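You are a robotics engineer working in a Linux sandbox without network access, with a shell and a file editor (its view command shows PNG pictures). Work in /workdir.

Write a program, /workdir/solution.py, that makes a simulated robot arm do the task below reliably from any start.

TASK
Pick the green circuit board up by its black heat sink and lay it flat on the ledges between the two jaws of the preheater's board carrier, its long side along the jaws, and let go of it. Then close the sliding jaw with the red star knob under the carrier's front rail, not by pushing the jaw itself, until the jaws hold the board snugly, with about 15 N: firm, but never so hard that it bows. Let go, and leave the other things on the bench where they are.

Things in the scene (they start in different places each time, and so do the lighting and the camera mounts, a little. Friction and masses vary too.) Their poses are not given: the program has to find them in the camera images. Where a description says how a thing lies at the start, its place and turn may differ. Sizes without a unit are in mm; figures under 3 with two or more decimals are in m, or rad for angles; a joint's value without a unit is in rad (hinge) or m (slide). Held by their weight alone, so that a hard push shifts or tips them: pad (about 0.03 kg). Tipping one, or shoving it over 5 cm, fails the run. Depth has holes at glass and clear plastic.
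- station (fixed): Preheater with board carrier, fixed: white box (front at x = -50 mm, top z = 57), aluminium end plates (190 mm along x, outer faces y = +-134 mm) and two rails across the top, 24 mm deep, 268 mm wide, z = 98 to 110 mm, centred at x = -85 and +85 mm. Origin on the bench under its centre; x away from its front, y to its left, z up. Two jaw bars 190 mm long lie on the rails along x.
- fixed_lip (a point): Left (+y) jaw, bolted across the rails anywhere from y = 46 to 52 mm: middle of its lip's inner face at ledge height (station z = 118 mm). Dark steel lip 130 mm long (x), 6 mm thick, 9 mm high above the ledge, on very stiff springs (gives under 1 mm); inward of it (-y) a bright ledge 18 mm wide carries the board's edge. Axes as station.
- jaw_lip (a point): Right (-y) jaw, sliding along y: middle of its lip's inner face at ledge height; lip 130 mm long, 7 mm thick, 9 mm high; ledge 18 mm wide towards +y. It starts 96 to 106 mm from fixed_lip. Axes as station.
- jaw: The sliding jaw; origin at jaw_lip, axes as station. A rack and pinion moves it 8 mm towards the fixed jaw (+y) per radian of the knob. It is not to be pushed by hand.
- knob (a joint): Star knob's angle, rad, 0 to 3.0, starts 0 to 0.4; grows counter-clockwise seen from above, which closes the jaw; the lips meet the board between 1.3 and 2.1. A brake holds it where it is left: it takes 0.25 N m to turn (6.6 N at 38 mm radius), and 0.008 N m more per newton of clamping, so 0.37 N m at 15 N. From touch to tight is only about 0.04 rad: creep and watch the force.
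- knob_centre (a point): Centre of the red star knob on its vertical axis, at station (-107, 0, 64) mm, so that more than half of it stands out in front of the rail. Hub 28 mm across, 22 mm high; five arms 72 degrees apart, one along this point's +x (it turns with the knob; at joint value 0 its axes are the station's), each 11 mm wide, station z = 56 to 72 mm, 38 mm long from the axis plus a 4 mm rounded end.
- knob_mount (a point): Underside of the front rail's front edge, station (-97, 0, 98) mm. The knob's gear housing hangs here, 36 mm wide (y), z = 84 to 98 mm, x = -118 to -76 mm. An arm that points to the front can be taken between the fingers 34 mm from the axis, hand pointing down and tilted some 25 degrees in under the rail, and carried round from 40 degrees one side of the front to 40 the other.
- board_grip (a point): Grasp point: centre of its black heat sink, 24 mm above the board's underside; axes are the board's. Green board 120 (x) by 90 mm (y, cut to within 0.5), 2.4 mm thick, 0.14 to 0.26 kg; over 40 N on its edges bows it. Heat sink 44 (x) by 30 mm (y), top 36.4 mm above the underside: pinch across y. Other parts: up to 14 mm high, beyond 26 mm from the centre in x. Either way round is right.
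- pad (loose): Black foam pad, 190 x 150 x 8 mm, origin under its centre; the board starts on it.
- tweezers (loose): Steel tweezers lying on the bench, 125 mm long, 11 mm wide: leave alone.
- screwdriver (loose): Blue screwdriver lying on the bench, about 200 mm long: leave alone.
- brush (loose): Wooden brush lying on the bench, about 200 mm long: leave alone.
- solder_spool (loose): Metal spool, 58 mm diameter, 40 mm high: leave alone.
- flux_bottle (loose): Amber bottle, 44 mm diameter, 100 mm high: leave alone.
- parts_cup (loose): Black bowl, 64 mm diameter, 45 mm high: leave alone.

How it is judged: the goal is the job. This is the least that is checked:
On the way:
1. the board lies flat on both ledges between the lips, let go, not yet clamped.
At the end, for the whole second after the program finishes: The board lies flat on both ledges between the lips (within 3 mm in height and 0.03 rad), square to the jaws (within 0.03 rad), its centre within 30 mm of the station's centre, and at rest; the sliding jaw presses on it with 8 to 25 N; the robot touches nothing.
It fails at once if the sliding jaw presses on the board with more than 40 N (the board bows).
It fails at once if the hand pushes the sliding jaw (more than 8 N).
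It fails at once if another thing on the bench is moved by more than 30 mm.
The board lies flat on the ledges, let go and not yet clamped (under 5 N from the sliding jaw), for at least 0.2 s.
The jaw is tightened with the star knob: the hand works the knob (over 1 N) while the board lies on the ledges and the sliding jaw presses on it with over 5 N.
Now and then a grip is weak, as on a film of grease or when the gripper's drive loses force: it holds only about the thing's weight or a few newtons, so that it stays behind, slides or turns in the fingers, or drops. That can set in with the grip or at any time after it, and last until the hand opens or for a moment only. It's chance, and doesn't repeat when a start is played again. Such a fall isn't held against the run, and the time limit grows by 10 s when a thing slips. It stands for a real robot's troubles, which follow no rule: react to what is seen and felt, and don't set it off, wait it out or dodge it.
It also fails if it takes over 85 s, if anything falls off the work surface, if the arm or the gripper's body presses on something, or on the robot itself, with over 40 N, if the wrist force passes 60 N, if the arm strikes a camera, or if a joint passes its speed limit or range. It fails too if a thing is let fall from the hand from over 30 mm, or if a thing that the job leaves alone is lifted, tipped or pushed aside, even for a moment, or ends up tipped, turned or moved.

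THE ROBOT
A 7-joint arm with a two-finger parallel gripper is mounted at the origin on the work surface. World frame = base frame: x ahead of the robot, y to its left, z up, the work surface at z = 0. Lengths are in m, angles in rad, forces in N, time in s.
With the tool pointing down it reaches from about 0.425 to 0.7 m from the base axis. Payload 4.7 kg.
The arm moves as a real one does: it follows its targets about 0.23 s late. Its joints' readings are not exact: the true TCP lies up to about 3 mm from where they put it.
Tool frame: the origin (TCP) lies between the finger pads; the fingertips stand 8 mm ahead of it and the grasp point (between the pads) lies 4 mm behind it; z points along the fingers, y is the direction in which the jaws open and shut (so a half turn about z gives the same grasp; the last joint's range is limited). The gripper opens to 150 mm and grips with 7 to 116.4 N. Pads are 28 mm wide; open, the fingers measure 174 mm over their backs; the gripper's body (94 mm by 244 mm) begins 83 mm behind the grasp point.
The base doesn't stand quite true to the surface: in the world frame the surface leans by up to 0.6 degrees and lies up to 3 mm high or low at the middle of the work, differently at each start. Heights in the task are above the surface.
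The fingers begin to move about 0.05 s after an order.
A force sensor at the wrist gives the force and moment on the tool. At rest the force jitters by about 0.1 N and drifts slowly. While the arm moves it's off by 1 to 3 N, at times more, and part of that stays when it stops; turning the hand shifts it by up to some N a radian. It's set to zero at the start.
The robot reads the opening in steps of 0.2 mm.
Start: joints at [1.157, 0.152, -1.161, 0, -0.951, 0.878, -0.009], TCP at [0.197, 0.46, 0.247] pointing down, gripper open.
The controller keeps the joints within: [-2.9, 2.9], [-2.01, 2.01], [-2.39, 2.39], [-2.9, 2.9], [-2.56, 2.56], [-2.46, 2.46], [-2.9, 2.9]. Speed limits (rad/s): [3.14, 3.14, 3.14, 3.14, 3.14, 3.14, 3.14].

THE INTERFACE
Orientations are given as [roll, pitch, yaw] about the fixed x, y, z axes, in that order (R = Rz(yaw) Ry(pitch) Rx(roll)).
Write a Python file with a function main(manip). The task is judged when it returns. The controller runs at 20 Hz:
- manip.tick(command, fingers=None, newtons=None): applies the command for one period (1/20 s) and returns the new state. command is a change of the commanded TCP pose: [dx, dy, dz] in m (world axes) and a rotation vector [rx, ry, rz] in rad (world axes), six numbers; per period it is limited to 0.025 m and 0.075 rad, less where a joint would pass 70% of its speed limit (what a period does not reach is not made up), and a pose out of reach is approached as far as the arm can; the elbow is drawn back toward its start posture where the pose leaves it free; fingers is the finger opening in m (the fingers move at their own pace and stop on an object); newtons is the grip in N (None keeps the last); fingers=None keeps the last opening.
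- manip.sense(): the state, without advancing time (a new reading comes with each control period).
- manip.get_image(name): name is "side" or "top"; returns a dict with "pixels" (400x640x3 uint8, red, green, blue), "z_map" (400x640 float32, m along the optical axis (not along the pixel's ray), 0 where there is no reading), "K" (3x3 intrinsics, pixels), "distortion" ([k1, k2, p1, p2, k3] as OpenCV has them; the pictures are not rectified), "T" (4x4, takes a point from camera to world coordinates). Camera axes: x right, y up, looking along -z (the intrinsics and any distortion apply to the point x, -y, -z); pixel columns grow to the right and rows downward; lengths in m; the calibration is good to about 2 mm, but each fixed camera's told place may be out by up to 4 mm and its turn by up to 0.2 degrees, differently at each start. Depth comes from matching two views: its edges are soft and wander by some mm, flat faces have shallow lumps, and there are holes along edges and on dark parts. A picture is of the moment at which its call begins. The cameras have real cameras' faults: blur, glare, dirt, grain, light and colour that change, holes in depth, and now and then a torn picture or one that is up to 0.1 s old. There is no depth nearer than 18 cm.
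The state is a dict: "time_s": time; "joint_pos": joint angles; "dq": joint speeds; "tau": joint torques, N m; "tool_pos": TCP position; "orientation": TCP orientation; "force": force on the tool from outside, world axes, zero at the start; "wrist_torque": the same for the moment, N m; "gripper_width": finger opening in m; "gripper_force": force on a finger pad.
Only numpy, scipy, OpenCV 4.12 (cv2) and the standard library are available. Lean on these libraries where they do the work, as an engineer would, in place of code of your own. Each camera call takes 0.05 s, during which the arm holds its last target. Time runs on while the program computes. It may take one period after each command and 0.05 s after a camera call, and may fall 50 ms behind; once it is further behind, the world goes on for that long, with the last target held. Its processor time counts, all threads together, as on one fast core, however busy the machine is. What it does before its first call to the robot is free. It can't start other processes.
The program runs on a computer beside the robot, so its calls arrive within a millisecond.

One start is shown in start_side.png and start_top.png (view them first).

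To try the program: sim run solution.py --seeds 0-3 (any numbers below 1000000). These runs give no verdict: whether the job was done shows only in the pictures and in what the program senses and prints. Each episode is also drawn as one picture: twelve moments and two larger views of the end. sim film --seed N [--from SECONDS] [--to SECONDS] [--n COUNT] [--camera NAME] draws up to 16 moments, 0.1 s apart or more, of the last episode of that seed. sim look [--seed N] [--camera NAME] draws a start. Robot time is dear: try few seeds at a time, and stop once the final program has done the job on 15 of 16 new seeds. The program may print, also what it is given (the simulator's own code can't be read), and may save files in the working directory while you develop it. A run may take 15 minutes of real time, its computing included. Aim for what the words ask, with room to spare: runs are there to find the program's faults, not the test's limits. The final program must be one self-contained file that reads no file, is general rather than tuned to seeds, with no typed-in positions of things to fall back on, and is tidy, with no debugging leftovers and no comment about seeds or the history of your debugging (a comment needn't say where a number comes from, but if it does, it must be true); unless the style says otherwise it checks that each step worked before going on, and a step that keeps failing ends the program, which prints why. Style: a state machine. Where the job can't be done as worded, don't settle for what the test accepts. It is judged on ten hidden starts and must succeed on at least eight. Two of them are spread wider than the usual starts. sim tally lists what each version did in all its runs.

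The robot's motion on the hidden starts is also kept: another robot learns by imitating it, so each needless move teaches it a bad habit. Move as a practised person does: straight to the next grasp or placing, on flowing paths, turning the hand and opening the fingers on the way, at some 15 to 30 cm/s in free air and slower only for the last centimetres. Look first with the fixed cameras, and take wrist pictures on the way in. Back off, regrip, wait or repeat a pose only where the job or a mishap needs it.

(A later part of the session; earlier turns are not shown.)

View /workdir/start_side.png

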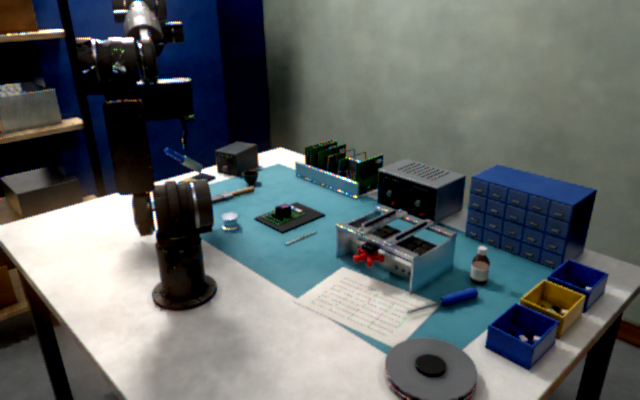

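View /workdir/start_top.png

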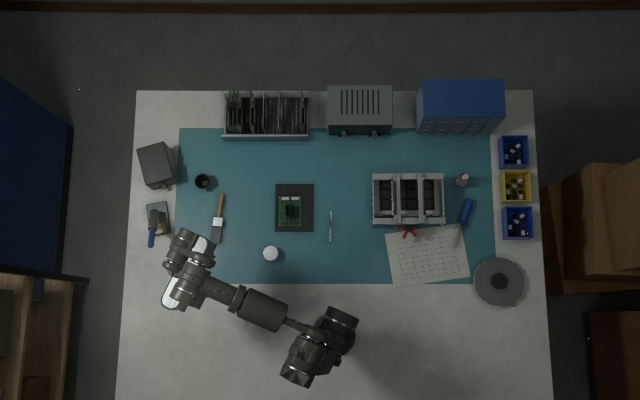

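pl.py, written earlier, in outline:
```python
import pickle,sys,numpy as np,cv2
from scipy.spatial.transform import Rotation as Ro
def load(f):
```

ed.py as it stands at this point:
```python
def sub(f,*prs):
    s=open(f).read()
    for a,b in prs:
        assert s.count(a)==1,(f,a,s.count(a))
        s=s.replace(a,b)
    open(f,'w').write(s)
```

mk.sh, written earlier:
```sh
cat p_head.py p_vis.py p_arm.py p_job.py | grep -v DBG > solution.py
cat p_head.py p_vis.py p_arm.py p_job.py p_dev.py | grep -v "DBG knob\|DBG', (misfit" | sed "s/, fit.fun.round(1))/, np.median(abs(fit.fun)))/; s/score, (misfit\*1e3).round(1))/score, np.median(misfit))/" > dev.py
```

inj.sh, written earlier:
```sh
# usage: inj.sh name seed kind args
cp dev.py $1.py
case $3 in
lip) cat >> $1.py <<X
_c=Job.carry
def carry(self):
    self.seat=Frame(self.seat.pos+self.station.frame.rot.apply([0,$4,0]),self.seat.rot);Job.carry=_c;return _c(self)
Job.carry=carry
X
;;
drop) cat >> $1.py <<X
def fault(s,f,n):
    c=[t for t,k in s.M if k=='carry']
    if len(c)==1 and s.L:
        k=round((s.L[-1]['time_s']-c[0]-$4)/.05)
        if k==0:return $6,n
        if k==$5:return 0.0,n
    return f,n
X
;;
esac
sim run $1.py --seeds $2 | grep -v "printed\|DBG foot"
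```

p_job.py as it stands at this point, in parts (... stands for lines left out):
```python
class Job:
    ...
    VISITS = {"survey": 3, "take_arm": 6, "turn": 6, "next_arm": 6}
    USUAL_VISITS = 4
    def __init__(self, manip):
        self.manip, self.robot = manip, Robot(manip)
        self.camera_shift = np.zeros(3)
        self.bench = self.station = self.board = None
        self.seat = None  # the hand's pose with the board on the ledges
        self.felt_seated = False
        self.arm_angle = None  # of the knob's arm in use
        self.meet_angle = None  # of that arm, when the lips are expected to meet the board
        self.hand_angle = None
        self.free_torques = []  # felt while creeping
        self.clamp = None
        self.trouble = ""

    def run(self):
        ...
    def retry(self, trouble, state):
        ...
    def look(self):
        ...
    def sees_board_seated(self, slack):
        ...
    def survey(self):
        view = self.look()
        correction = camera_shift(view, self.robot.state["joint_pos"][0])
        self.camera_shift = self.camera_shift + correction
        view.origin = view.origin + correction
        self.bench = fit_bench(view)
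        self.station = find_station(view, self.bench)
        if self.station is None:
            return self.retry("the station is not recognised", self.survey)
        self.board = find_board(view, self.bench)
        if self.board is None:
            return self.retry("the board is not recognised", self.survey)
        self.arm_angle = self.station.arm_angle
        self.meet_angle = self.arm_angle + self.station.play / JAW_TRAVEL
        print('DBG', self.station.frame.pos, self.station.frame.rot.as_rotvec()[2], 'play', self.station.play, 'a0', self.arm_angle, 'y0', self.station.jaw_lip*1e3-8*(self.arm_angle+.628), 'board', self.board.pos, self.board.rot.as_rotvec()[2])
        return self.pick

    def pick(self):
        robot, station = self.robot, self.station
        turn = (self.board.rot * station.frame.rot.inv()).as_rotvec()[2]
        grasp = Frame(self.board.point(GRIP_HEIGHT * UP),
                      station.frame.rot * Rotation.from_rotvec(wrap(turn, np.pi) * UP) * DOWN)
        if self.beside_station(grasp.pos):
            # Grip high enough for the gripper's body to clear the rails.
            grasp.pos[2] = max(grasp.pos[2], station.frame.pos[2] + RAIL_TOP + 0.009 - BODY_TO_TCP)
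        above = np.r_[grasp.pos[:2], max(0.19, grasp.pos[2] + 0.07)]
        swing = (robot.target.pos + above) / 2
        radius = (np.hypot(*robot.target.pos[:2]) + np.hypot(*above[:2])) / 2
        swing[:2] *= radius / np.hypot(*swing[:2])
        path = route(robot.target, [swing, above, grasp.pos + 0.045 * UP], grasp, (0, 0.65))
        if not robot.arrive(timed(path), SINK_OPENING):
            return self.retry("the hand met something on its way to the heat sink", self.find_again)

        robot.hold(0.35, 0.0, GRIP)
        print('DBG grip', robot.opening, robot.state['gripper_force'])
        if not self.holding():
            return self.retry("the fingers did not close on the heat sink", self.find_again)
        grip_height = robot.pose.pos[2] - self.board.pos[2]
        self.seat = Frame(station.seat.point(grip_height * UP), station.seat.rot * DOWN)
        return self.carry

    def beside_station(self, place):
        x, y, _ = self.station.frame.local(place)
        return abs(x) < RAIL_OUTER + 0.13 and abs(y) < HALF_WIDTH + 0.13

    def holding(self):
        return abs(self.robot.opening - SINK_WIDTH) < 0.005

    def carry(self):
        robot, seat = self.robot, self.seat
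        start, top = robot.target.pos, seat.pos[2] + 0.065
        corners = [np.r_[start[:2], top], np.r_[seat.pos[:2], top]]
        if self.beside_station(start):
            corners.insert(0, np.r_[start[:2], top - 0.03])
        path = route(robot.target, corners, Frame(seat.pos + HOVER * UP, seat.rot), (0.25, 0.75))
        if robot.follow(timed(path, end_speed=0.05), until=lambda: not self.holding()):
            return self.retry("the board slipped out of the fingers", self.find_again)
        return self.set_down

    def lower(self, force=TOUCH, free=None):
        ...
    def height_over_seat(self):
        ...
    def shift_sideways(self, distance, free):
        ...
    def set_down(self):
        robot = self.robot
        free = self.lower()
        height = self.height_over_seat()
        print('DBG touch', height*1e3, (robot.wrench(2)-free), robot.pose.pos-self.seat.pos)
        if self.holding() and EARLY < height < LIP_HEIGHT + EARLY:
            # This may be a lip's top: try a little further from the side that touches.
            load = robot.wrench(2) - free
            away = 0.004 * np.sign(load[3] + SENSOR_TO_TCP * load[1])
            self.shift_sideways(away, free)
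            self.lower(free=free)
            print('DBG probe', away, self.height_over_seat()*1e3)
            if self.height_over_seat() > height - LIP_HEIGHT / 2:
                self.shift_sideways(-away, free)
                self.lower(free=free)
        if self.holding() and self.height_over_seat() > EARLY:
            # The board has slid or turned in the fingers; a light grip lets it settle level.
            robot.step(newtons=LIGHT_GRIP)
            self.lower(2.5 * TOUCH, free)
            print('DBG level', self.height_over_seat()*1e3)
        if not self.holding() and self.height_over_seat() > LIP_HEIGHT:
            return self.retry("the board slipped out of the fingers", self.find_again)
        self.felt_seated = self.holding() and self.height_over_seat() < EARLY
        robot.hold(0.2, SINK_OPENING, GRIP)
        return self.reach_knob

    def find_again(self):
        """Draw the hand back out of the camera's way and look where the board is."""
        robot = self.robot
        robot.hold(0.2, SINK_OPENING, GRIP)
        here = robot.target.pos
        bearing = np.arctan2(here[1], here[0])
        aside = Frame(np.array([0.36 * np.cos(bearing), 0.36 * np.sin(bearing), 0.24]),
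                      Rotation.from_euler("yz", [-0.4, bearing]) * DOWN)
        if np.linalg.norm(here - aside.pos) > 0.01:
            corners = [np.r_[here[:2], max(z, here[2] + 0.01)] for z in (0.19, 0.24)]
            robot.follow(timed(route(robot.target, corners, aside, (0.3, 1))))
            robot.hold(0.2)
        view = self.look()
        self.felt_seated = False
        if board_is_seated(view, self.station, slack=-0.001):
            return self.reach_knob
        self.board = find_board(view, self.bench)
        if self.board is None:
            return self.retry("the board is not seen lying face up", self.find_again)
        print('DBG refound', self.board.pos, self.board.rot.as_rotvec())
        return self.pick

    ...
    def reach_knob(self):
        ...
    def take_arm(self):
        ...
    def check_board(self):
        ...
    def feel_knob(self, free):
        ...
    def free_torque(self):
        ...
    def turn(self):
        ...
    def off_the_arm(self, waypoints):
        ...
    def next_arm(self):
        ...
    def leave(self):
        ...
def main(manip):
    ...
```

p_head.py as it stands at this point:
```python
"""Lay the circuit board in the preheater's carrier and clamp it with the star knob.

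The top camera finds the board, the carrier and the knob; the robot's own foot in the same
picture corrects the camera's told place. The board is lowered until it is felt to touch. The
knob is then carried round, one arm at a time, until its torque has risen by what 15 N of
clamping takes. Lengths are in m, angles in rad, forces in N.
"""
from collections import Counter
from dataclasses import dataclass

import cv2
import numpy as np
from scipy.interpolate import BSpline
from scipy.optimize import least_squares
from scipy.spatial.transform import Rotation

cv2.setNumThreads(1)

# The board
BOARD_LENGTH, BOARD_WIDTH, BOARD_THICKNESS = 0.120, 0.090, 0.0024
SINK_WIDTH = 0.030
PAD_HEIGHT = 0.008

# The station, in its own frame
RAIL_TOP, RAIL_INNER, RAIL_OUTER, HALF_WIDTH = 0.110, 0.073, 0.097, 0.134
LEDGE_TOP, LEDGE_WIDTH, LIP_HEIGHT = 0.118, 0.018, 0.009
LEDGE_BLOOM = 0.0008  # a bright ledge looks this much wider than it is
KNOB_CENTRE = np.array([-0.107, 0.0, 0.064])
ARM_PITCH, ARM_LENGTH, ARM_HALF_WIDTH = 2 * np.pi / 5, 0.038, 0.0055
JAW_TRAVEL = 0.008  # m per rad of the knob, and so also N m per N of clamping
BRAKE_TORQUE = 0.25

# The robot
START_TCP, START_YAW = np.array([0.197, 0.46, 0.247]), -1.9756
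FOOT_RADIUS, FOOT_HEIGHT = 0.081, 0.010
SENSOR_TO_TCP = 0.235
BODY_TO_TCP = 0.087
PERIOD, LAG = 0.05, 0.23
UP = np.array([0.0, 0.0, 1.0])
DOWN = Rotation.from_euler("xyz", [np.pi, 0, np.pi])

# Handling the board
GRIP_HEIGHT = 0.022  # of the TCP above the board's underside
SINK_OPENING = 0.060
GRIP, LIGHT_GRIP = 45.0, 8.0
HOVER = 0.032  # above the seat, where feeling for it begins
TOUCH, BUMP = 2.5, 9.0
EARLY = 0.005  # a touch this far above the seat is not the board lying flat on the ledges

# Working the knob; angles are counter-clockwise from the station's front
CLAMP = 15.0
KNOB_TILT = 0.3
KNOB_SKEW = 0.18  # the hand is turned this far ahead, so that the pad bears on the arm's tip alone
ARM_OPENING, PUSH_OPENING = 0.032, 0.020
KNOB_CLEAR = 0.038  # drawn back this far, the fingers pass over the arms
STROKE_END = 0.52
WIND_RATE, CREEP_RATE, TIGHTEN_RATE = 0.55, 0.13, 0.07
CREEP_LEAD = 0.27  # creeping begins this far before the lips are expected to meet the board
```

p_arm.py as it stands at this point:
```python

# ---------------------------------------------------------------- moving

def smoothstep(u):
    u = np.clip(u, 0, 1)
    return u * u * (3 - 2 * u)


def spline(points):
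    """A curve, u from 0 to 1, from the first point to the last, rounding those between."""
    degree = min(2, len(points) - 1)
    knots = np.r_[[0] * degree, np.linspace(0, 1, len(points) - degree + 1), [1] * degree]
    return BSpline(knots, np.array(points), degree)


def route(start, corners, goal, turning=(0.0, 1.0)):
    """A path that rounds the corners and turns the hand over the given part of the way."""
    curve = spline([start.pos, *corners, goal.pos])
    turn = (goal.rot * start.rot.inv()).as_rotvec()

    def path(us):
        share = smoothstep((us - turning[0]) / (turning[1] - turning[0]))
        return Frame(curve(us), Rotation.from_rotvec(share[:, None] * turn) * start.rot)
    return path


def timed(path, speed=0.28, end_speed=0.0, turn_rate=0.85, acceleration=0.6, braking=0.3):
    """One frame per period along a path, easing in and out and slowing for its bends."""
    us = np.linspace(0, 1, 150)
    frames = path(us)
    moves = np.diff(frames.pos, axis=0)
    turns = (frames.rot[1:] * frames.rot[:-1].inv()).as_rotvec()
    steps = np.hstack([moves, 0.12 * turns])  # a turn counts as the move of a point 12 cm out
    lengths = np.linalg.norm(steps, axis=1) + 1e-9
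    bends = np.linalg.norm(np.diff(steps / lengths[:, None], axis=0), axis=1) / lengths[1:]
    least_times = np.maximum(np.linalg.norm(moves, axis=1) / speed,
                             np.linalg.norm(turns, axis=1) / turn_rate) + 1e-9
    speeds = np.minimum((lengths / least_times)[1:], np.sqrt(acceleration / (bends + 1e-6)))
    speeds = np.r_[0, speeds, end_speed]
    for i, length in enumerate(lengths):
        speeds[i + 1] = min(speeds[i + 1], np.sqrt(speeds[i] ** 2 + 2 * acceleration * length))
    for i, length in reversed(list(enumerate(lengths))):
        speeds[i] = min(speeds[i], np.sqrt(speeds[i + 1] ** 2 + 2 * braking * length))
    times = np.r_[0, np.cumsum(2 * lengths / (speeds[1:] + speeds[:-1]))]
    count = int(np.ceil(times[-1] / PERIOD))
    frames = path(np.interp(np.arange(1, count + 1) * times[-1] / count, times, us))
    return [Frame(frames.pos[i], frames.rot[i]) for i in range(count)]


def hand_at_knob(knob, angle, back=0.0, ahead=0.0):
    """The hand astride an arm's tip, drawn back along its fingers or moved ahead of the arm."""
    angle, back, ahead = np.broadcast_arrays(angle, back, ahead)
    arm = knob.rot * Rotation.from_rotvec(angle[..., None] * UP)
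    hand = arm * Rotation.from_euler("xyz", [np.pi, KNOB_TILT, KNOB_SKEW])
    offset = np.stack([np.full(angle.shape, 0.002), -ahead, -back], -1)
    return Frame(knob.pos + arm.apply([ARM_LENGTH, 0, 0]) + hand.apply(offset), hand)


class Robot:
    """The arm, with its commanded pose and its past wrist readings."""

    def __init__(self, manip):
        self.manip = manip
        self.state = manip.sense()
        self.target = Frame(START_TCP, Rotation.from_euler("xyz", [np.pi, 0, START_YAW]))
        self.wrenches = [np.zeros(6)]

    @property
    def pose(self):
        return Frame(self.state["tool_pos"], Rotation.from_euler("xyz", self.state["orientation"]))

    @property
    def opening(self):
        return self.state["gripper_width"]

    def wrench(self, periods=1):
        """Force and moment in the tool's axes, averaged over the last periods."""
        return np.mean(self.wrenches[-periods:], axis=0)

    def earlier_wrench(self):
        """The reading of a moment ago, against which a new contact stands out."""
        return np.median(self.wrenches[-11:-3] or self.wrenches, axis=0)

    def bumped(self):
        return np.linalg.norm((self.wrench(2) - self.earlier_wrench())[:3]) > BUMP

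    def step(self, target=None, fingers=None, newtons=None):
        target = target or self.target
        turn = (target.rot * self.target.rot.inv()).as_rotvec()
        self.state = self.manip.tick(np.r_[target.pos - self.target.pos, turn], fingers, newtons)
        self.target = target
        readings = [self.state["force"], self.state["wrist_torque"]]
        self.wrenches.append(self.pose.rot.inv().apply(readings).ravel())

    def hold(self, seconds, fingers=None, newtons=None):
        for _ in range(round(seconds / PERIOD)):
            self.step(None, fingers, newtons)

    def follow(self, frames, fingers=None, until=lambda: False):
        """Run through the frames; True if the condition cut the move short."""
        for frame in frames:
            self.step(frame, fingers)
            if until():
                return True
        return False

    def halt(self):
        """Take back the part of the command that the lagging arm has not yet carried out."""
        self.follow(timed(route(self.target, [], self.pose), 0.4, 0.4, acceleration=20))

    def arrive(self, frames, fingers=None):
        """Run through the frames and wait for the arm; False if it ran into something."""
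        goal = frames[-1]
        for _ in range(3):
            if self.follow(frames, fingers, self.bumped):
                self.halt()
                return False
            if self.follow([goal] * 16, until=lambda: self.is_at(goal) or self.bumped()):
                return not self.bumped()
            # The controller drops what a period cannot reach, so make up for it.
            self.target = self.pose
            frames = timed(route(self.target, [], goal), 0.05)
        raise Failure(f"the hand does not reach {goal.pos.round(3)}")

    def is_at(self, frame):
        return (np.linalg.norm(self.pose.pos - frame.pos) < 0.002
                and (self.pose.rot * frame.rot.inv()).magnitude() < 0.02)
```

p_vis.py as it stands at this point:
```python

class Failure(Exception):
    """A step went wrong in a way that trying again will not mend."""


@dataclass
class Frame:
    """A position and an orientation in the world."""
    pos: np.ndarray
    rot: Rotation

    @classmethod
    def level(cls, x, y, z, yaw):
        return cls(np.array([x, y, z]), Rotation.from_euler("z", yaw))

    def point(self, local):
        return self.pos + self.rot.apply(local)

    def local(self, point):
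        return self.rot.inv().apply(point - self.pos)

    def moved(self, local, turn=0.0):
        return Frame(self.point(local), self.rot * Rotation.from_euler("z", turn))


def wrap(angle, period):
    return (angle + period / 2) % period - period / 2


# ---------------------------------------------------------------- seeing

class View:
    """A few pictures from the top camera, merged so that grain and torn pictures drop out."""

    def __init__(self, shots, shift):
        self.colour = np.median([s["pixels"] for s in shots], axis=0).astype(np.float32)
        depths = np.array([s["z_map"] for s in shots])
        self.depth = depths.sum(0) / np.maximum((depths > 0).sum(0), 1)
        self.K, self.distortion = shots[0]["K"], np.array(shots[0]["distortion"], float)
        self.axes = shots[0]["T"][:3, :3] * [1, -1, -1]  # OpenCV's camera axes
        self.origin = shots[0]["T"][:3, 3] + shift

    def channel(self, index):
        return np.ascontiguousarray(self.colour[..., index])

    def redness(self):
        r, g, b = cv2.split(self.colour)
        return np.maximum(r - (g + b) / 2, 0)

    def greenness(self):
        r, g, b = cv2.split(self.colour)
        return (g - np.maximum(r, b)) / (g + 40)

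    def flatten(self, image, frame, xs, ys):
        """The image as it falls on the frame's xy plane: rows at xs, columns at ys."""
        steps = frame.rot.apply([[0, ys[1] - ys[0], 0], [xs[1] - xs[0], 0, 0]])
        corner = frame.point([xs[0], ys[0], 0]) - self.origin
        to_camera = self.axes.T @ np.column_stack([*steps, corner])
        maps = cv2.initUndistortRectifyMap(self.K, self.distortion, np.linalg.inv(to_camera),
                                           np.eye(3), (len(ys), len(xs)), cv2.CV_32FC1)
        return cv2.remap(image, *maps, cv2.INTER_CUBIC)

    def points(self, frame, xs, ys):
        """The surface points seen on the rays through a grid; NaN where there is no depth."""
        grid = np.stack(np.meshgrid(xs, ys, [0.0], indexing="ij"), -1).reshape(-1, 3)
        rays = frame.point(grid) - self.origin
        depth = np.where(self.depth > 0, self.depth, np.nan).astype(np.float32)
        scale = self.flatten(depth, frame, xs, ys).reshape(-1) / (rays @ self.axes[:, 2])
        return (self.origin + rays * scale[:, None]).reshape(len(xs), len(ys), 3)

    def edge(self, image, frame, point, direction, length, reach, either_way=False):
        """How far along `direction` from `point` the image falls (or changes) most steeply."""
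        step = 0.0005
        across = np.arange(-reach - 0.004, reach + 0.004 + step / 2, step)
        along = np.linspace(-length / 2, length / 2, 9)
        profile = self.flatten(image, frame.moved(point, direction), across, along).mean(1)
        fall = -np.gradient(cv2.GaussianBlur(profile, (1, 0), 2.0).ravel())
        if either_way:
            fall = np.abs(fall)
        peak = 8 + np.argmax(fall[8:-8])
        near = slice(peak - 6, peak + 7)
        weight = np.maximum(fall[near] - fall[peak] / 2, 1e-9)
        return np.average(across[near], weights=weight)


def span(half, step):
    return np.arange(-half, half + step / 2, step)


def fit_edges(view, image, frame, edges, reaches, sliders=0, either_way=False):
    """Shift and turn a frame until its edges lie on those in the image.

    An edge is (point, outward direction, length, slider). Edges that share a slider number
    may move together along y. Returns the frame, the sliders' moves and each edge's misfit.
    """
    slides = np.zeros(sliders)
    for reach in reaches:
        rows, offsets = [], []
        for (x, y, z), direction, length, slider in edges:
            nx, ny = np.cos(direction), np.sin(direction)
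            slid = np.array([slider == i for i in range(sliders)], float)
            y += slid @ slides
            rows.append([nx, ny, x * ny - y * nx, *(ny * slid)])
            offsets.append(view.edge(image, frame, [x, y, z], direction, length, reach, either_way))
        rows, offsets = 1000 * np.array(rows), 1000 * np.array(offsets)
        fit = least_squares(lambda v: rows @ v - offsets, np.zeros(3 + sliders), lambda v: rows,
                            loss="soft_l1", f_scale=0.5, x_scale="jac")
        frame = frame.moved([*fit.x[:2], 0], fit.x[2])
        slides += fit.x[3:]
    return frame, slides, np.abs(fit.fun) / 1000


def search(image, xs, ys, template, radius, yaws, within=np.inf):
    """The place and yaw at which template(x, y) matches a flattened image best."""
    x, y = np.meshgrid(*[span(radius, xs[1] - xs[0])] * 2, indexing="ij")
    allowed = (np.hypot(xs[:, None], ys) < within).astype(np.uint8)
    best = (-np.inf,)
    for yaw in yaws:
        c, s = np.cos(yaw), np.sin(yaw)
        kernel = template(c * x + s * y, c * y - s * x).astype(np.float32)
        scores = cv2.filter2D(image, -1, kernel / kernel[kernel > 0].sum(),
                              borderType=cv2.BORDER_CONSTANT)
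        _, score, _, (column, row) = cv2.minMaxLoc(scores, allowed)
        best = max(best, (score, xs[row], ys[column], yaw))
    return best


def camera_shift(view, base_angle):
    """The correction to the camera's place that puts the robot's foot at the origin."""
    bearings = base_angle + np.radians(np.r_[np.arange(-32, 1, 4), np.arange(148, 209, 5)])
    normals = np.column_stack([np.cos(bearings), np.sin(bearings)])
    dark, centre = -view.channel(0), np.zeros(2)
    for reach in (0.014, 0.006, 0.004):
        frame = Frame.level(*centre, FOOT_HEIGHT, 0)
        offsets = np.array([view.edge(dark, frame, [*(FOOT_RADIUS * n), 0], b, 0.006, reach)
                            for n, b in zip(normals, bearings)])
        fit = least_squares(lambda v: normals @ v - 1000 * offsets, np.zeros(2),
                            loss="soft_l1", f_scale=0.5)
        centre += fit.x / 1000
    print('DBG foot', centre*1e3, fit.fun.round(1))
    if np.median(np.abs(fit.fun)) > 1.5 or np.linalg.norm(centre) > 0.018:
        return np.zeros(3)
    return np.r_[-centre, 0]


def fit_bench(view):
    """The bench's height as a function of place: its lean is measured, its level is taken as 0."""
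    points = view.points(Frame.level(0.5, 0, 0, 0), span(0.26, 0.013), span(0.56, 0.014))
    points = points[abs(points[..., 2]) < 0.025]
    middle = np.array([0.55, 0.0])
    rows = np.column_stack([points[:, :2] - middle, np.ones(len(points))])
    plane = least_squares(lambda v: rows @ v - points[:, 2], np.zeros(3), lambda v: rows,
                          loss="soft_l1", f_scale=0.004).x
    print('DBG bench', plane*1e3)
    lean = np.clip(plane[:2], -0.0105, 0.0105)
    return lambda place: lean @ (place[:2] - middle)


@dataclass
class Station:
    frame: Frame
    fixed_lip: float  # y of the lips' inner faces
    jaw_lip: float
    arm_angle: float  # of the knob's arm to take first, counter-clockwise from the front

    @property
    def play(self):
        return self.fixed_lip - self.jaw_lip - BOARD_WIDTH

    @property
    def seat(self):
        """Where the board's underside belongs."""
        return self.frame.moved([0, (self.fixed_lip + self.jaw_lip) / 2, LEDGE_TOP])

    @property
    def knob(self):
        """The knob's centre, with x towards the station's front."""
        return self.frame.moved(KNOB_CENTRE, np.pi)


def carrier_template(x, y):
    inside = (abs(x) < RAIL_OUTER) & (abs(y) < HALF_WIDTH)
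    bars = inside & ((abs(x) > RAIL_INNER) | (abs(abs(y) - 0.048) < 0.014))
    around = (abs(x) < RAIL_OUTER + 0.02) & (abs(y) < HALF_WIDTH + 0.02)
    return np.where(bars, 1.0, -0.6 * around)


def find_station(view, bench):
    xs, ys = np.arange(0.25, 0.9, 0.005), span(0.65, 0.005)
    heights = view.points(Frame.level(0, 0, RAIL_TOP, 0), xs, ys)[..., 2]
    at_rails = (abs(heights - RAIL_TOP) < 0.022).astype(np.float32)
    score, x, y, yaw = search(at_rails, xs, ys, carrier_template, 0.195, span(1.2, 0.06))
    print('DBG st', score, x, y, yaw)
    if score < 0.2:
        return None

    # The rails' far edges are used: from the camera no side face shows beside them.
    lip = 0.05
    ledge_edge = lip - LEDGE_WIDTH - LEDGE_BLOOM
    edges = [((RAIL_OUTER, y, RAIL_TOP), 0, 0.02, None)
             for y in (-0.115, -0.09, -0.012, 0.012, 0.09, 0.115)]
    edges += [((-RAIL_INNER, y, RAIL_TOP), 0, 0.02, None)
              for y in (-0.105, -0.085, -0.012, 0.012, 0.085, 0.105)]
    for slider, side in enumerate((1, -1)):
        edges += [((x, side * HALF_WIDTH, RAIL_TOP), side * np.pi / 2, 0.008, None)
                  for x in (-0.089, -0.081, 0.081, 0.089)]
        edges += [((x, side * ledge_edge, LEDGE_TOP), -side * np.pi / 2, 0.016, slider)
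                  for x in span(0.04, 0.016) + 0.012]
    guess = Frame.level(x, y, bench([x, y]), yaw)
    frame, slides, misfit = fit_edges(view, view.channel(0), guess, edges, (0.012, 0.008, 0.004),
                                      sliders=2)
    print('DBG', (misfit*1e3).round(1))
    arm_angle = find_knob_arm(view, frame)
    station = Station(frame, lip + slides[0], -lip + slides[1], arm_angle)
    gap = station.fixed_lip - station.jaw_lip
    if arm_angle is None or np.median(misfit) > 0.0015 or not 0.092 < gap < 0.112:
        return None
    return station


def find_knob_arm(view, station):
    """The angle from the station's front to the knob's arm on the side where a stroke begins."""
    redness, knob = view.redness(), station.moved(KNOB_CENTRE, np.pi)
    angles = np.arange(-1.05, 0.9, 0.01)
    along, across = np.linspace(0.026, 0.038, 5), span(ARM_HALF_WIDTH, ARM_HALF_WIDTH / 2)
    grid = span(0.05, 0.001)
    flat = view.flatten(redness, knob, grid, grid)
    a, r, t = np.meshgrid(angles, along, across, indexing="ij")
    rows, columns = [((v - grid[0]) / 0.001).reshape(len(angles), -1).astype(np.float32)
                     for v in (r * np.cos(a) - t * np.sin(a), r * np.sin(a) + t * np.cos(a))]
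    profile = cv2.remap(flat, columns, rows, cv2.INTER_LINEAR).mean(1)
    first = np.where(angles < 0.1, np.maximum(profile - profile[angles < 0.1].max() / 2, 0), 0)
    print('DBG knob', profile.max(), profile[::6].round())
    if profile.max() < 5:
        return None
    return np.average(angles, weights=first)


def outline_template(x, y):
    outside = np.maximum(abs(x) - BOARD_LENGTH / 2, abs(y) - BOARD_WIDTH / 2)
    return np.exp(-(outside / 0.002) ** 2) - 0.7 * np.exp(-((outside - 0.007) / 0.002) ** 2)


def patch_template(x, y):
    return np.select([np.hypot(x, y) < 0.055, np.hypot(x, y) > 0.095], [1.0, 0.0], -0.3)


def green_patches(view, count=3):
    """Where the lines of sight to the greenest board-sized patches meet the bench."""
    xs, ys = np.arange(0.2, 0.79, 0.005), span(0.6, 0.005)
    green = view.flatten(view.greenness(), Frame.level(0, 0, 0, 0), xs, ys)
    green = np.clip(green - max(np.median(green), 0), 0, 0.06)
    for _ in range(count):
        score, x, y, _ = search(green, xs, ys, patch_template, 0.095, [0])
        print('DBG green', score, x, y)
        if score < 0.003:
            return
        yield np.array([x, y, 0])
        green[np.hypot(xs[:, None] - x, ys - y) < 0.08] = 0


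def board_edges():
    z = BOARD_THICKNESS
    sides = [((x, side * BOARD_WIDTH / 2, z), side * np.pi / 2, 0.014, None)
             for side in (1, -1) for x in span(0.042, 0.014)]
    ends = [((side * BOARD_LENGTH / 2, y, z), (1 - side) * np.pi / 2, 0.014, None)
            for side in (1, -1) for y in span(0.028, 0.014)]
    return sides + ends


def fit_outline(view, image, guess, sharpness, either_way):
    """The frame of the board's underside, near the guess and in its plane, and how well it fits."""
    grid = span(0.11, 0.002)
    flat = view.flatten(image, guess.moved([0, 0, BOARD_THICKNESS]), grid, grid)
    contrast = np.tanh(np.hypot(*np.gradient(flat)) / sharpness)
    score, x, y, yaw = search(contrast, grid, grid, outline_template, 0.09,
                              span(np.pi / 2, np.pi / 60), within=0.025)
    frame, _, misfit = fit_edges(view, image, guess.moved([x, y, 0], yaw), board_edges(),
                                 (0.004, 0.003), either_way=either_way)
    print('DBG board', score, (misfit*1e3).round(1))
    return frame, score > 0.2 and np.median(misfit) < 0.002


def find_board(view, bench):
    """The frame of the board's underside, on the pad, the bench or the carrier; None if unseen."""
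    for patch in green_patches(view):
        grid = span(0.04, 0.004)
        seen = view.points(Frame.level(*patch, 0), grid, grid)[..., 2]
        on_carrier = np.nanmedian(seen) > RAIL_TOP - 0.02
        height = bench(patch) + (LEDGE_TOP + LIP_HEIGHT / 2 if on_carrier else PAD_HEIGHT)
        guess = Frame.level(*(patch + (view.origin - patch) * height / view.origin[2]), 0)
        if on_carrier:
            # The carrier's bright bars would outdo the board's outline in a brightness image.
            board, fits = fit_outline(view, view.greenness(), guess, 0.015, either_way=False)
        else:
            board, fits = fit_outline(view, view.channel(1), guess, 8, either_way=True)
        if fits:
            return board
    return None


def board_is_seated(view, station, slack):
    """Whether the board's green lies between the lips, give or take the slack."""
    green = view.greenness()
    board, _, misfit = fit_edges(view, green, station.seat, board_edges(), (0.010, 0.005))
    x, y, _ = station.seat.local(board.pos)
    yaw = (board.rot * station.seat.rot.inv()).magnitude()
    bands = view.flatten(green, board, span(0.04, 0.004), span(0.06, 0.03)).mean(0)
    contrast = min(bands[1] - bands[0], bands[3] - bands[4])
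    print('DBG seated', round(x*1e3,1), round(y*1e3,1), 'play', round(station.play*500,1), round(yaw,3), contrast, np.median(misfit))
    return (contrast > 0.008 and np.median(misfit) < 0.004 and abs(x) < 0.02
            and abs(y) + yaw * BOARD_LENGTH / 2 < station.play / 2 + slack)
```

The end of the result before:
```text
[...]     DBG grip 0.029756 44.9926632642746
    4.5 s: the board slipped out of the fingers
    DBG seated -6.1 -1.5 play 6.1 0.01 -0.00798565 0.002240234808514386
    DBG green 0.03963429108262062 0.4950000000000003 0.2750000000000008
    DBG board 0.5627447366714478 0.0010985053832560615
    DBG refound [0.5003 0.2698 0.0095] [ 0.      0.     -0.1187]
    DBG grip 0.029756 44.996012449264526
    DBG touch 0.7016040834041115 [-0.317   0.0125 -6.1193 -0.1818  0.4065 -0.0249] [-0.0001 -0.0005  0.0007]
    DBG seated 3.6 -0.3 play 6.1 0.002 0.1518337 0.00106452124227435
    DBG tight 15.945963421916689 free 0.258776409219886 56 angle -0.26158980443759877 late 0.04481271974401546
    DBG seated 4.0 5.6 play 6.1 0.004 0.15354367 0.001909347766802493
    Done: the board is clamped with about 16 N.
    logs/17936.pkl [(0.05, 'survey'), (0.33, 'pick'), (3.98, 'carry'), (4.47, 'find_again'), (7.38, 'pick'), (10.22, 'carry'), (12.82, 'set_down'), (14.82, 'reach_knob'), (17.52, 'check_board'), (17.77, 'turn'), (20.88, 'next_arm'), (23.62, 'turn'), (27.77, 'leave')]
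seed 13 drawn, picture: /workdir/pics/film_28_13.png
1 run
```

```bash
cd /workdir; python3 - <<'E'
from pl import *
d=load('logs/59223.pkl');i=np.searchsorted(d['t'],9.3);S=Ro.from_euler('z',-.1108)
p=S.apply(d['p']-d['p'][i])*1e3;c=S.apply(d['c']-d['p'][i])*1e3
cv2.imwrite('a.png',plot(d,9,12.5,W=1400,H=190,panels=[('F',d['F']),('M',d['Mt']),('y',np.c_[p[:,1],c[:,1]]),('z',np.c_[p[:,2],c[:,2]]),('w',d['w'][:,None]*1e3)]))
d=load('logs/17936.pkl');cv2.imwrite('b.png',plot(d,3.3,6,W=1000,H=150))
E
```

View /workdir/a.png

View /workdir/b.png

View /workdir/pics/film_27_4.png

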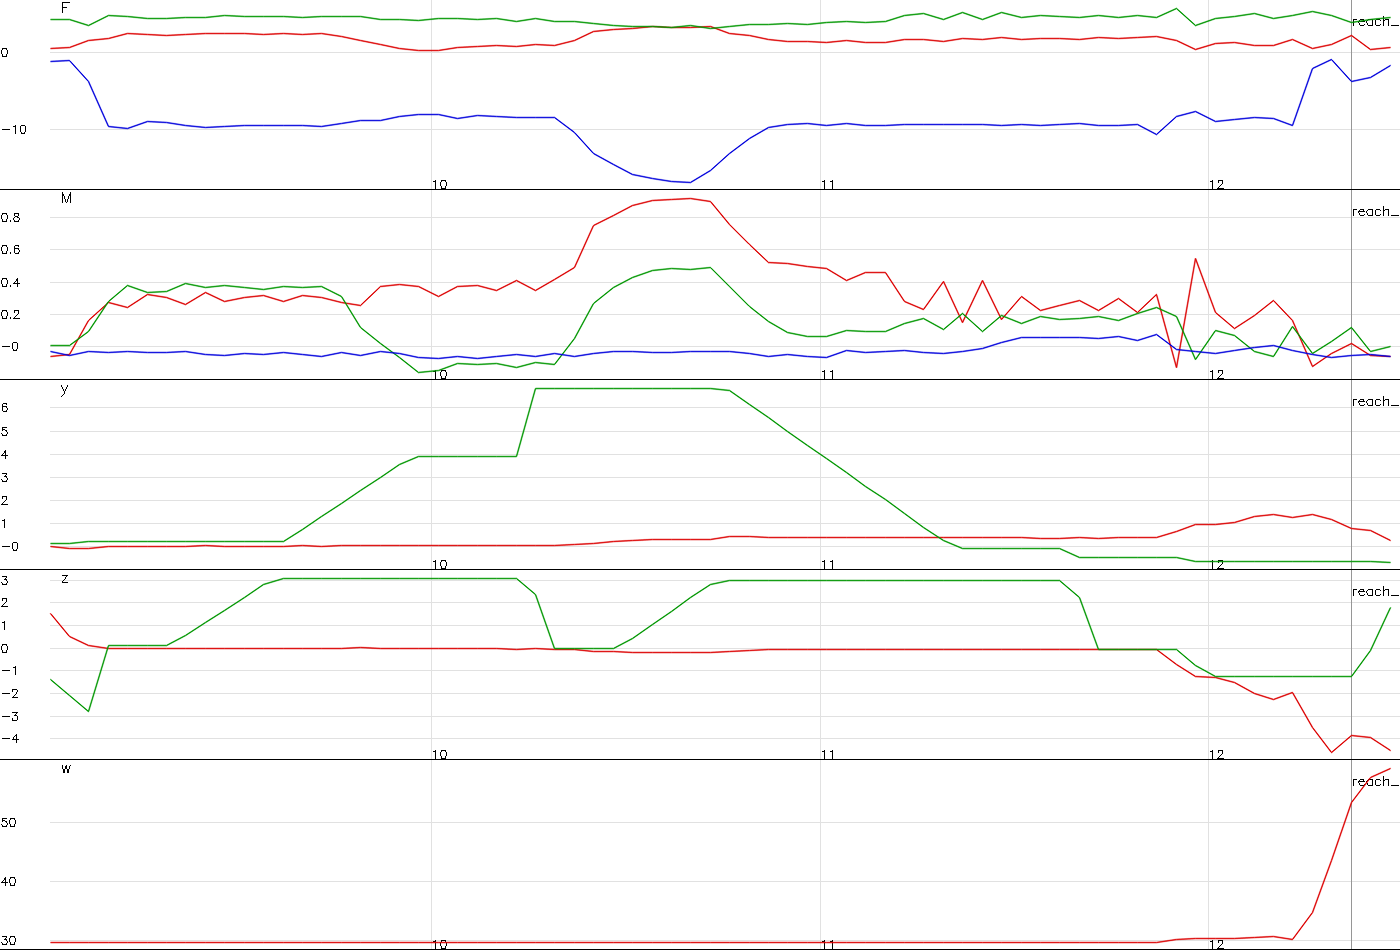

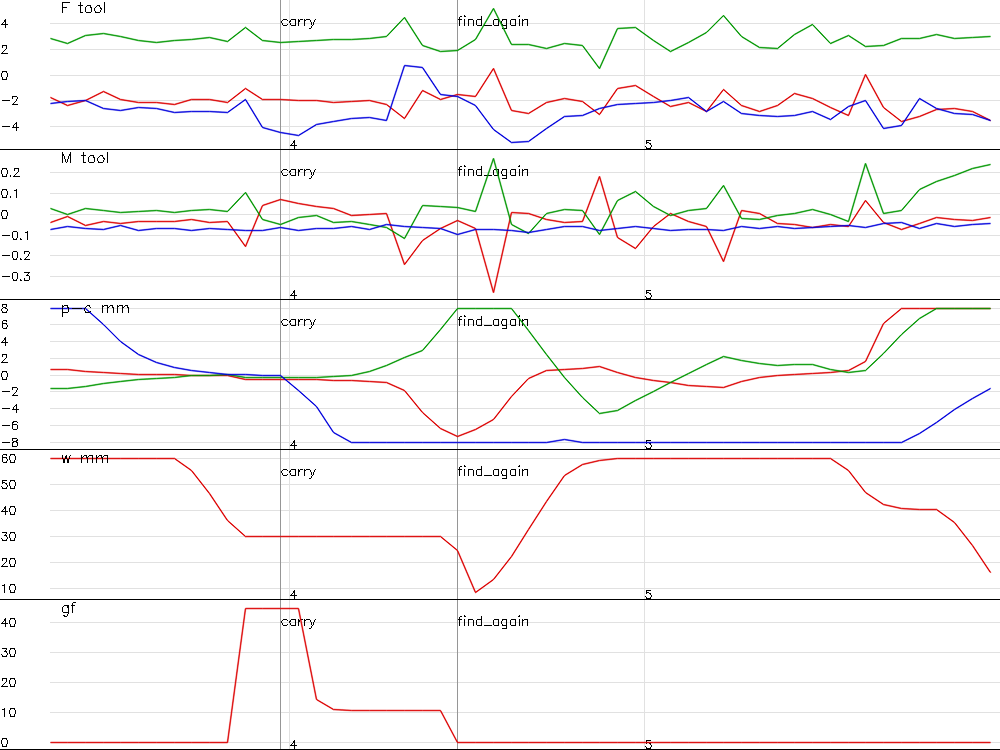

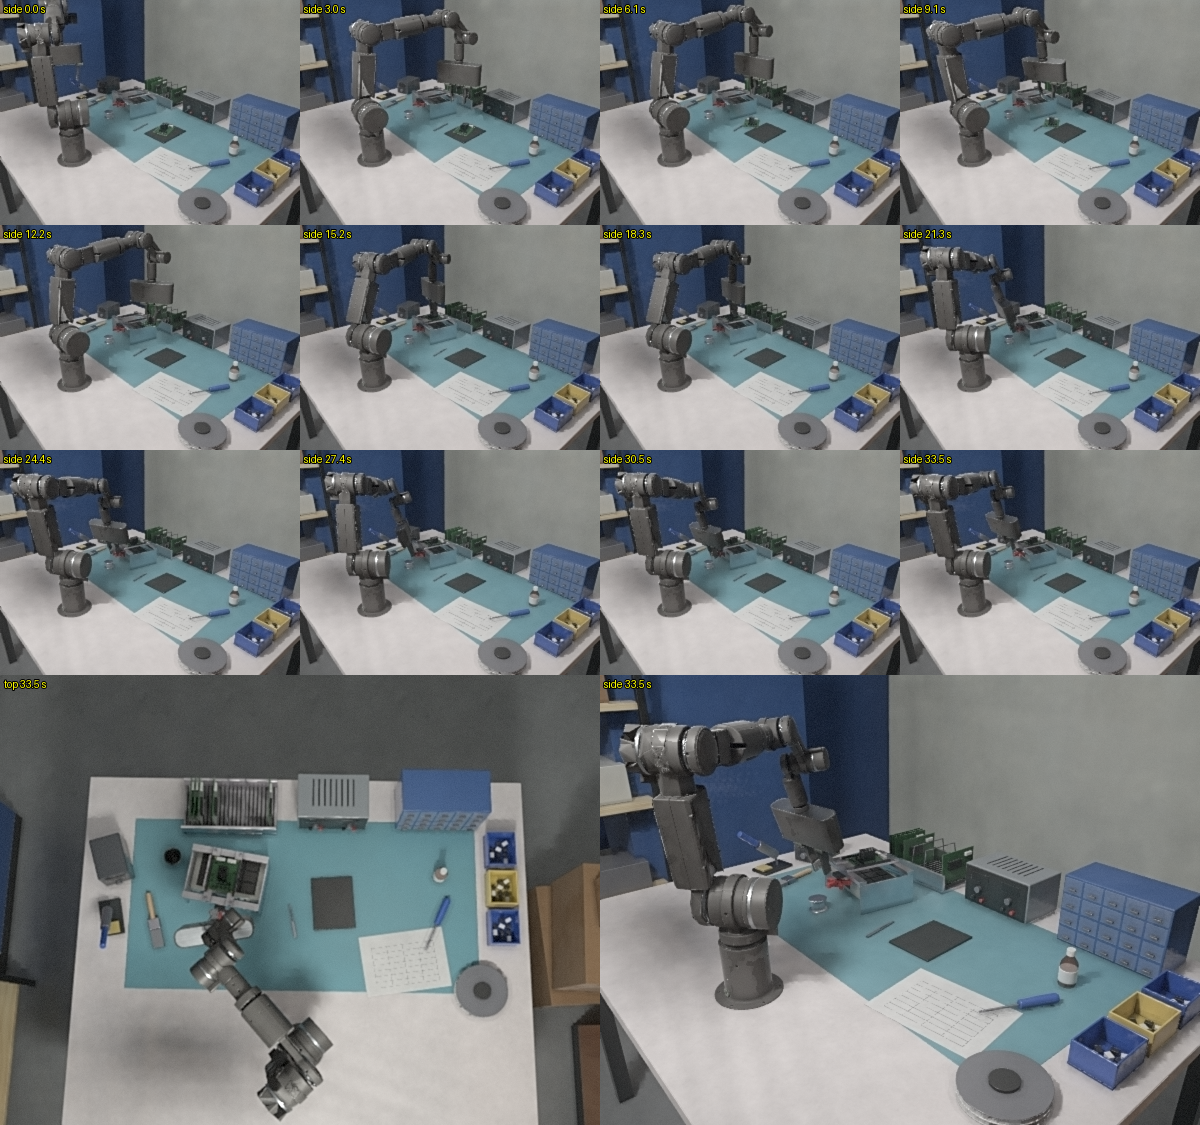

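```bash
cd /workdir; python3 - <<'E'
from ed import sub
s=open('p_job.py').read()
a=s.index("    def carry(self)");b=s.index("    def find_again")
s=s[:a]+'''    def mind_grip(self):
        """Squeeze harder if the grip is felt to weaken; False once the board is gone."""
        if self.robot.grip == GRIP and self.robot.state["gripper_force"] < 0.6 * GRIP:
            self.robot.grip, self.grip_weakened = FIRM_GRIP, True
            print('DBG weak', self.robot.state['time_s'], self.robot.state["gripper_force"])
        return self.holding()

    def carry(self):
        robot, seat = self.robot, self.seat
        start, top = robot.target.pos, seat.pos[2] + 0.065
        corners = [np.r_[start[:2], top], np.r_[seat.pos[:2], top]]
        if self.beside_station(start):
            corners.insert(0, np.r_[start[:2], top - 0.03])
        path = route(robot.target, corners, Frame(seat.pos + HOVER * UP, seat.rot), (0.25, 0.75))
        if robot.follow(timed(path, end_speed=0.05), until=lambda: not self.mind_grip()):
            return self.retry("the board slipped out of the fingers", self.find_again)
        return self.set_down

    def height_over_seat(self):
        return self.robot.pose.pos[2] - self.seat.pos[2]

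    def lower(self, force=TOUCH, free=None):
        """Lower the board until it presses with the force, or is well past the seat.

        Returns the wrench from before the touch, which is measured on the way unless given.
        """
        robot, seat, trim = self.robot, self.seat, np.zeros(2)
        speed = 0.05 if free is None else TOUCH_SPEED
        while self.mind_grip() and self.height_over_seat() > -0.008:
            height = robot.target.pos[2] - seat.pos[2]
            speed = np.clip(2.0 * (height - 0.004), TOUCH_SPEED, speed)
            # Joint friction makes the hand wander sideways on the way down; steer against it.
            error = (seat.pos - robot.pose.pos)[:2] * smoothstep((0.026 - height) / 0.01)
            trim += 1.5 * PERIOD * error
            xy = seat.pos[:2] + np.clip(trim + 0.7 * error, -0.004, 0.004)
            robot.step(Frame(np.r_[xy, robot.target.pos[2] - speed * PERIOD], seat.rot))
            before = robot.earlier_wrench() if free is None else free
            if (before - robot.wrench())[2] > force + 30 * (speed - TOUCH_SPEED):
                robot.step(Frame(np.r_[xy, robot.pose.pos[2]], seat.rot))
                robot.hold(0.15)
                if (before - robot.wrench(2))[2] > force / 2:
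                    return before
                speed = TOUCH_SPEED
        return robot.earlier_wrench()

    def try_beside(self, distance):
        """Lift the board off what it touches and lower it a little way across the jaws."""
        robot = self.robot
        self.seat = Frame(self.seat.pos + self.station.frame.rot.apply([0, distance, 0]),
                          self.seat.rot)
        lifted = robot.target.pos + 0.016 * UP
        goal = Frame(np.r_[self.seat.pos[:2], lifted[2]], self.seat.rot)
        robot.follow(timed(route(robot.target, [lifted], goal), 0.06) + [goal] * 6)
        return self.lower()

    def set_down(self):
        robot = self.robot
        free = self.lower()
        height = self.height_over_seat()
        print('DBG touch', height*1e3, (robot.wrench(2)-free), robot.pose.pos-self.seat.pos)
        if self.holding() and not self.grip_weakened and EARLY < height < LIP_HEIGHT + EARLY:
            # This may be a lip's top: try further from the side that touches.
            _, fy, _, mx, _, _ = robot.wrench(2) - free
            away = np.sign(mx + SENSOR_TO_TCP * fy) * (self.station.play / 2 + 0.001)
            free = self.try_beside(away)
            print('DBG probe', away, self.height_over_seat()*1e3)
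            if self.holding() and self.height_over_seat() > height - LIP_HEIGHT / 2:
                free = self.try_beside(-away)
        if self.holding() and self.height_over_seat() > EARLY:
            # The board has slid or turned in the fingers; a light grip lets it settle level.
            robot.grip = LIGHT_GRIP
            self.lower(4 * TOUCH, free)
            print('DBG level', self.height_over_seat()*1e3)
        if not self.holding() and self.height_over_seat() > LIP_HEIGHT:
            return self.retry("the board slipped out of the fingers", self.find_again)
        self.felt_seated = self.holding() and self.height_over_seat() < EARLY
        self.let_go()
        return self.reach_knob

    def let_go(self):
        self.robot.grip = GRIP
        self.robot.hold(0.2, SINK_OPENING)

'''+s[b:]
open('p_job.py','w').write(s)
sub('p_job.py',("        robot.hold(0.2, SINK_OPENING, GRIP)\n","        self.let_go()\n"),
("robot.hold(0.35, 0.0, GRIP)","robot.hold(0.35, 0.0)\n        self.grip_weakened = False"),
("        self.felt_seated = False\n        self.arm_angle","        self.grip_weakened = self.felt_seated = False\n        self.arm_angle"),
('''        self.board = find_board(view, self.bench)
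        if self.board is None:
            return self.retry("the board is not seen''','''        self.board = find_board(view, self.bench, fallen=True)
        if self.board is None:
            return self.retry("the board is not seen'''))
sub('p_head.py',("GRIP, LIGHT_GRIP = 45.0, 8.0","LIGHT_GRIP, GRIP, FIRM_GRIP = 8.0, 45.0, 100.0"),("TOUCH, BUMP = 2.5, 9.0","TOUCH, BUMP = 2.5, 9.0\nTOUCH_SPEED = 0.014"))
sub('p_arm.py',("        self.wrenches = [","        self.grip = GRIP\n        self.wrenches = ["),
("target=None, fingers=None, newtons=None","target=None, fingers=None"),("fingers, newtons)\n        self.target","fingers, self.grip)\n        self.target"),
("seconds, fingers=None, newtons=None","seconds, fingers=None"),("self.step(None, fingers, newtons)","self.step(None, fingers)"))
sub('p_vis.py',("def find_board(view, bench):",'''def share_on_pad(view, board):
    """How much of the board's rim has the pad beside it, which alone is darker than the board."""
    grid = span(0.07, 0.002)
    flat = view.flatten(view.channel(1), board, grid, grid)
    outside = np.maximum(abs(grid[:, None]) - BOARD_LENGTH / 2, abs(grid) - BOARD_WIDTH / 2)
    return np.mean(flat[abs(outside - 0.008) < 0.002] < np.median(flat[abs(outside + 0.007) < 0.003]))


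def find_board(view, bench, fallen=False):'''),
("        if fits:\n","        if fits and fallen and not on_carrier:\n            return board.moved((share_on_pad(view, board) - 1) * PAD_HEIGHT * UP)\n        if fits:\n"))
E
sh mk.sh; sh inj.sh fa 7 lip 0.008 >o1 & sh inj.sh fb 8 lip -0.0075 > o2 & sh inj.sh fc 14 drop 1.3 6 0.04 > o3 & sh inj.sh fd 15 drop 1.7 6 0.04 > o4; wait; cat o1 o2 o3 o4
```

```text
seed 7: ran (49.7 s, 0.2 s of it while the program computed)
  peaks (forces smoothed over 0.04 s; joint_speed as a share of its limit): {'wrist_N': 15.89, 'joint_speed': 0.43}
    DBG green 0.04873565211892128 0.5750000000000004 0.32000000000000084
    DBG board 0.7048795223236084 0.0009624238501332717
    DBG [ 0.5789 -0.2926 -0.002 ] -0.10852795763983049 play 0.009580875905615627 a0 -0.2961642710566431 y0 -54.35248248806744 board [0.5809 0.324  0.0105] 0.5711375994636732
    DBG grip 0.029756 44.99178171157837
    DBG weak 3.8083 25.35078763961792
    DBG touch 7.484659691991164 [ 0.2393 -0.9173 -2.2572  0.025   0.0138 -0.0178] [-0.0016 -0.003   0.0075]
    DBG level 0.4000199254391712
    DBG seated 2.5 13.0 play 4.8 0.002 0.20752089 0.0020406625681970774
    DBG seated 2.1 13.1 play 4.8 0.002 0.20578004 0.0017967580352953641
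    12.2 s: the board does not lie between the lips
    DBG seated 2.2 13.1 play 4.8 0.002 0.20705533 0.0016685173608957415
    DBG green 0.04517871513962746 0.6050000000000004 -0.2949999999999997
    DBG board 0.4986126124858856 0.0021440838870035346
    DBG green 0.012269128113985062 0.24500000000000005 -0.5599999999999999
    DBG board 0.22268544137477875 0.000671393662135827
    DBG refound [ 0.2704 -0.5571 -0.0028] [0.     0.     0.1887]
    DBG grip 0.005363 0.0
    18.8 s: the fingers did not close on the heat sink
    DBG seated 2.4 13.1 play 4.8 0.002 0.20700558 0.0017338773496770113
    DBG green 0.04514367878437042 0.6050000000000004 -0.2949999999999997
    DBG board 0.5005784630775452 0.0016380238192785818
    DBG refound [ 0.5746 -0.2804  0.1207] [ 0.      0.     -0.1022]
    DBG grip 0.032351 43.087760774178605
    DBG touch 8.48895536179195 [ 0.232   0.168  -6.5341  0.2304  0.0881  0.0033] [-0.0001 -0.0001  0.0085]
    DBG probe 0.005790437952807813 8.326972044006592
    DBG level 0.1214749562390427
    DBG seated -3.7 1.3 play 4.8 0.006 0.20950428 0.00173448828673557
    DBG tight 15.856277862312876 free 0.26012118086086683 57 angle -0.23166681332118164 late 0.08352503096942548
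    DBG seated -3.5 5.3 play 4.8 0.0 0.22294828 0.0018737440092292292
    Done: the board is clamped with about 16 N.
    logs/32662.pkl [(0.05, 'survey'), (0.31, 'pick'), (3.71, 'carry'), (6.81, 'set_down'), (9.36, 'reach_knob'), (12.06, 'check_board'), (12.46, 'find_again'), (15.3, 'pick'), (18.75, 'find_again'), (22.6, 'pick'), (26.15, 'carry'), (27.3, 'set_down'), (33.95, 'reach_knob'), (36.7, 'check_board'), (36.95, 'turn'), (39.85, 'next_arm'), (42.65, 'turn'), (47.2, 'leave')]
seed 7 drawn, picture: /workdir/pics/film_33_7.png
1 run
seed 8: ran (26.71 s, 0.16 s of it while the program computed)
  peaks (forces smoothed over 0.04 s; joint_speed as a share of its limit): {'wrist_N': 12.14, 'joint_speed': 0.46}
    DBG green 0.048442550003528595 0.5550000000000004 -0.25499999999999967
    DBG board 0.6566949486732483 0.0005986208498938138
    DBG [ 0.569   0.2535 -0.    ] 0.11078013815125043 play 0.010452627655985758 a0 -0.3750069217604899 y0 -54.989553241984 board [ 0.5597 -0.2575  0.008 ] -0.32477356874332675
    DBG grip 0.029756 44.99564588069916
    DBG touch 8.388926656226591 [ 1.8002 -0.3947 -7.9751  0.3648  0.3427  0.0127] [-0.0001  0.0001  0.0084]
    DBG probe 0.006226313827992879 -0.5728646196847265
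    DBG seated -1.9 -2.6 play 5.2 0.024 0.19594507 0.0014788724058990034
    DBG tight 16.640637161138574 free 0.25592512816067986 41 angle -0.3062112240013905 late -0.02114569780320308
    DBG seated -1.0 5.6 play 5.2 0.047 0.19404009 0.002046982769403149
    Done: the board is clamped with about 17 N.
    logs/59223.pkl [(0.05, 'survey'), (0.36, 'pick'), (5.36, 'carry'), (8.11, 'set_down'), (12.11, 'reach_knob'), (14.86, 'check_board'), (15.11, 'turn'), (17.56, 'next_arm'), (20.46, 'turn'), (24.21, 'leave')]
seed 8 drawn, picture: /workdir/pics/film_31_8.png
1 run
seed 14: ran (27.88 s, 0.23 s of it while the program computed)
  peaks (forces smoothed over 0.04 s; joint_speed as a share of its limit): {'wrist_N': 36.87, 'joint_speed': 0.36}
    DBG green 0.046041883528232574 0.5300000000000002 0.10000000000000064
    DBG board 0.715252697467804 0.0010234010524785883
    DBG [ 0.531  -0.2147  0.0006] 0.1475745893369187 play 0.012769114920948732 a0 -0.36112956685431585 y0 -53.46598311347165 board [0.5359 0.0969 0.0076] -0.08843502945491645
    DBG grip 0.029756 44.98776912689209
    DBG weak 5.6583 0.0
    5.7 s: the board slipped out of the fingers
    DBG seated -2.5 -3.6 play 6.4 0.05 -0.011860426 0.0028605237993380665
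    DBG green 0.04368913918733597 0.5450000000000004 0.04000000000000059
    DBG board 0.38922083377838135 0.001380022994101266
    DBG refound [0.551  0.0435 0.003 ] [ 0.      0.     -0.4262]
    DBG grip 0.034254 35.244591640305316
    11.4 s: the board slipped out of the fingers
    DBG seated -4.1 -3.5 play 6.4 0.108 -0.00998996 0.0034156669791002587
    DBG green 0.04173903167247772 0.5450000000000004 0.04000000000000059
    DBG board 0.37274548411369324 0.0016693465930587219
    DBG refound [0.5514 0.0407 0.003 ] [ 0.      0.     -0.4739]
    DBG grip 0.034427 35.09955087645274
    17.4 s: the board slipped out of the fingers
    DBG seated -1.8 -3.9 play 6.4 0.02 -0.010915064 0.0035739906295493545
    DBG green 0.042127080261707306 0.5350000000000004 0.04000000000000059
    DBG board 0.3926476538181305 0.00131830887543804
    DBG refound [0.5463 0.0413 0.0031] [ 0.      0.     -0.5582]
    DBG grip 0.0346 34.70830712523963
    23.6 s: the board slipped out of the fingers
    DBG seated -2.6 -2.7 play 6.4 0.051 -0.01159052 0.003273674245831379
    DBG green 0.04232903942465782 0.5350000000000004 0.045000000000000595
    DBG board 0.379454106092453 0.0015438707421115317
    DBG refound [0.5413 0.045  0.003 ] [ 0.      0.     -0.5954]
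    Stopped: 'pick' was tried too often; last trouble: the board slipped out of the fingers
    logs/98109.pkl [(0.05, 'survey'), (0.31, 'pick'), (4.26, 'carry'), (5.71, 'find_again'), (8.06, 'pick'), (10.86, 'carry'), (11.36, 'find_again'), (14.16, 'pick'), (16.96, 'carry'), (17.41, 'find_again'), (20.31, 'pick'), (23.16, 'carry'), (23.61, 'find_again')]
seed 14 drawn, picture: /workdir/pics/film_32_14.png
1 run
seed 15: ran (33.0 s, 0.15 s of it while the program computed)
  peaks (forces smoothed over 0.04 s; joint_speed as a share of its limit): {'wrist_N': 13.39, 'joint_speed': 0.39}
    DBG green 0.049168795347213745 0.5400000000000003 -0.36499999999999977
    DBG board 0.4456951320171356 0.0008495975752728904
    DBG [0.5644 0.342  0.0032] -0.1830704786384004 play 0.014744348133173546 a0 -0.5777760044808513 y0 -54.092623774374516 board [ 0.5424 -0.3777  0.0046] -0.19896416592520452
    DBG grip 0.030621000000000002 43.312715130170204
    DBG weak 7.55 0.0
    7.5 s: the board slipped out of the fingers
    DBG seated -1.9 6.2 play 7.4 0.092 -0.007954417 0.002600098473757798
    DBG green 0.048978134989738464 0.5500000000000003 -0.044999999999999485
    DBG board 0.7889466285705566 0.0005148420576444428
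    DBG refound [ 0.5521 -0.0457 -0.0004] [ 0.      0.     -0.4049]
    DBG grip 0.029756 44.989811182022095
    DBG touch -0.7348194349456882 [ 0.9424  0.4948 -7.0879 -0.0194 -0.0174  0.0013] [-0.0001  0.0002 -0.0007]
    DBG seated 2.1 1.0 play 7.4 0.001 0.18210213 0.0018114265236296905
    DBG tight 16.14538385416917 free 0.2675786069192154 45 angle 0.1302280641027473 late 0.08159761337282265
    DBG seated 3.0 7.9 play 7.4 0.006 0.18555363 0.0012638820716269908
    Done: the board is clamped with about 16 N.
    logs/20323.pkl [(0.05, 'survey'), (0.35, 'pick'), (5.75, 'carry'), (7.55, 'find_again'), (9.9, 'pick'), (12.6, 'carry'), (15.0, 'set_down'), (17.1, 'reach_knob'), (19.8, 'check_board'), (20.05, 'turn'), (22.9, 'next_arm'), (25.95, 'turn'), (30.6, 'leave')]
seed 15 drawn, picture: /workdir/pics/film_30_15.png
1 run
```

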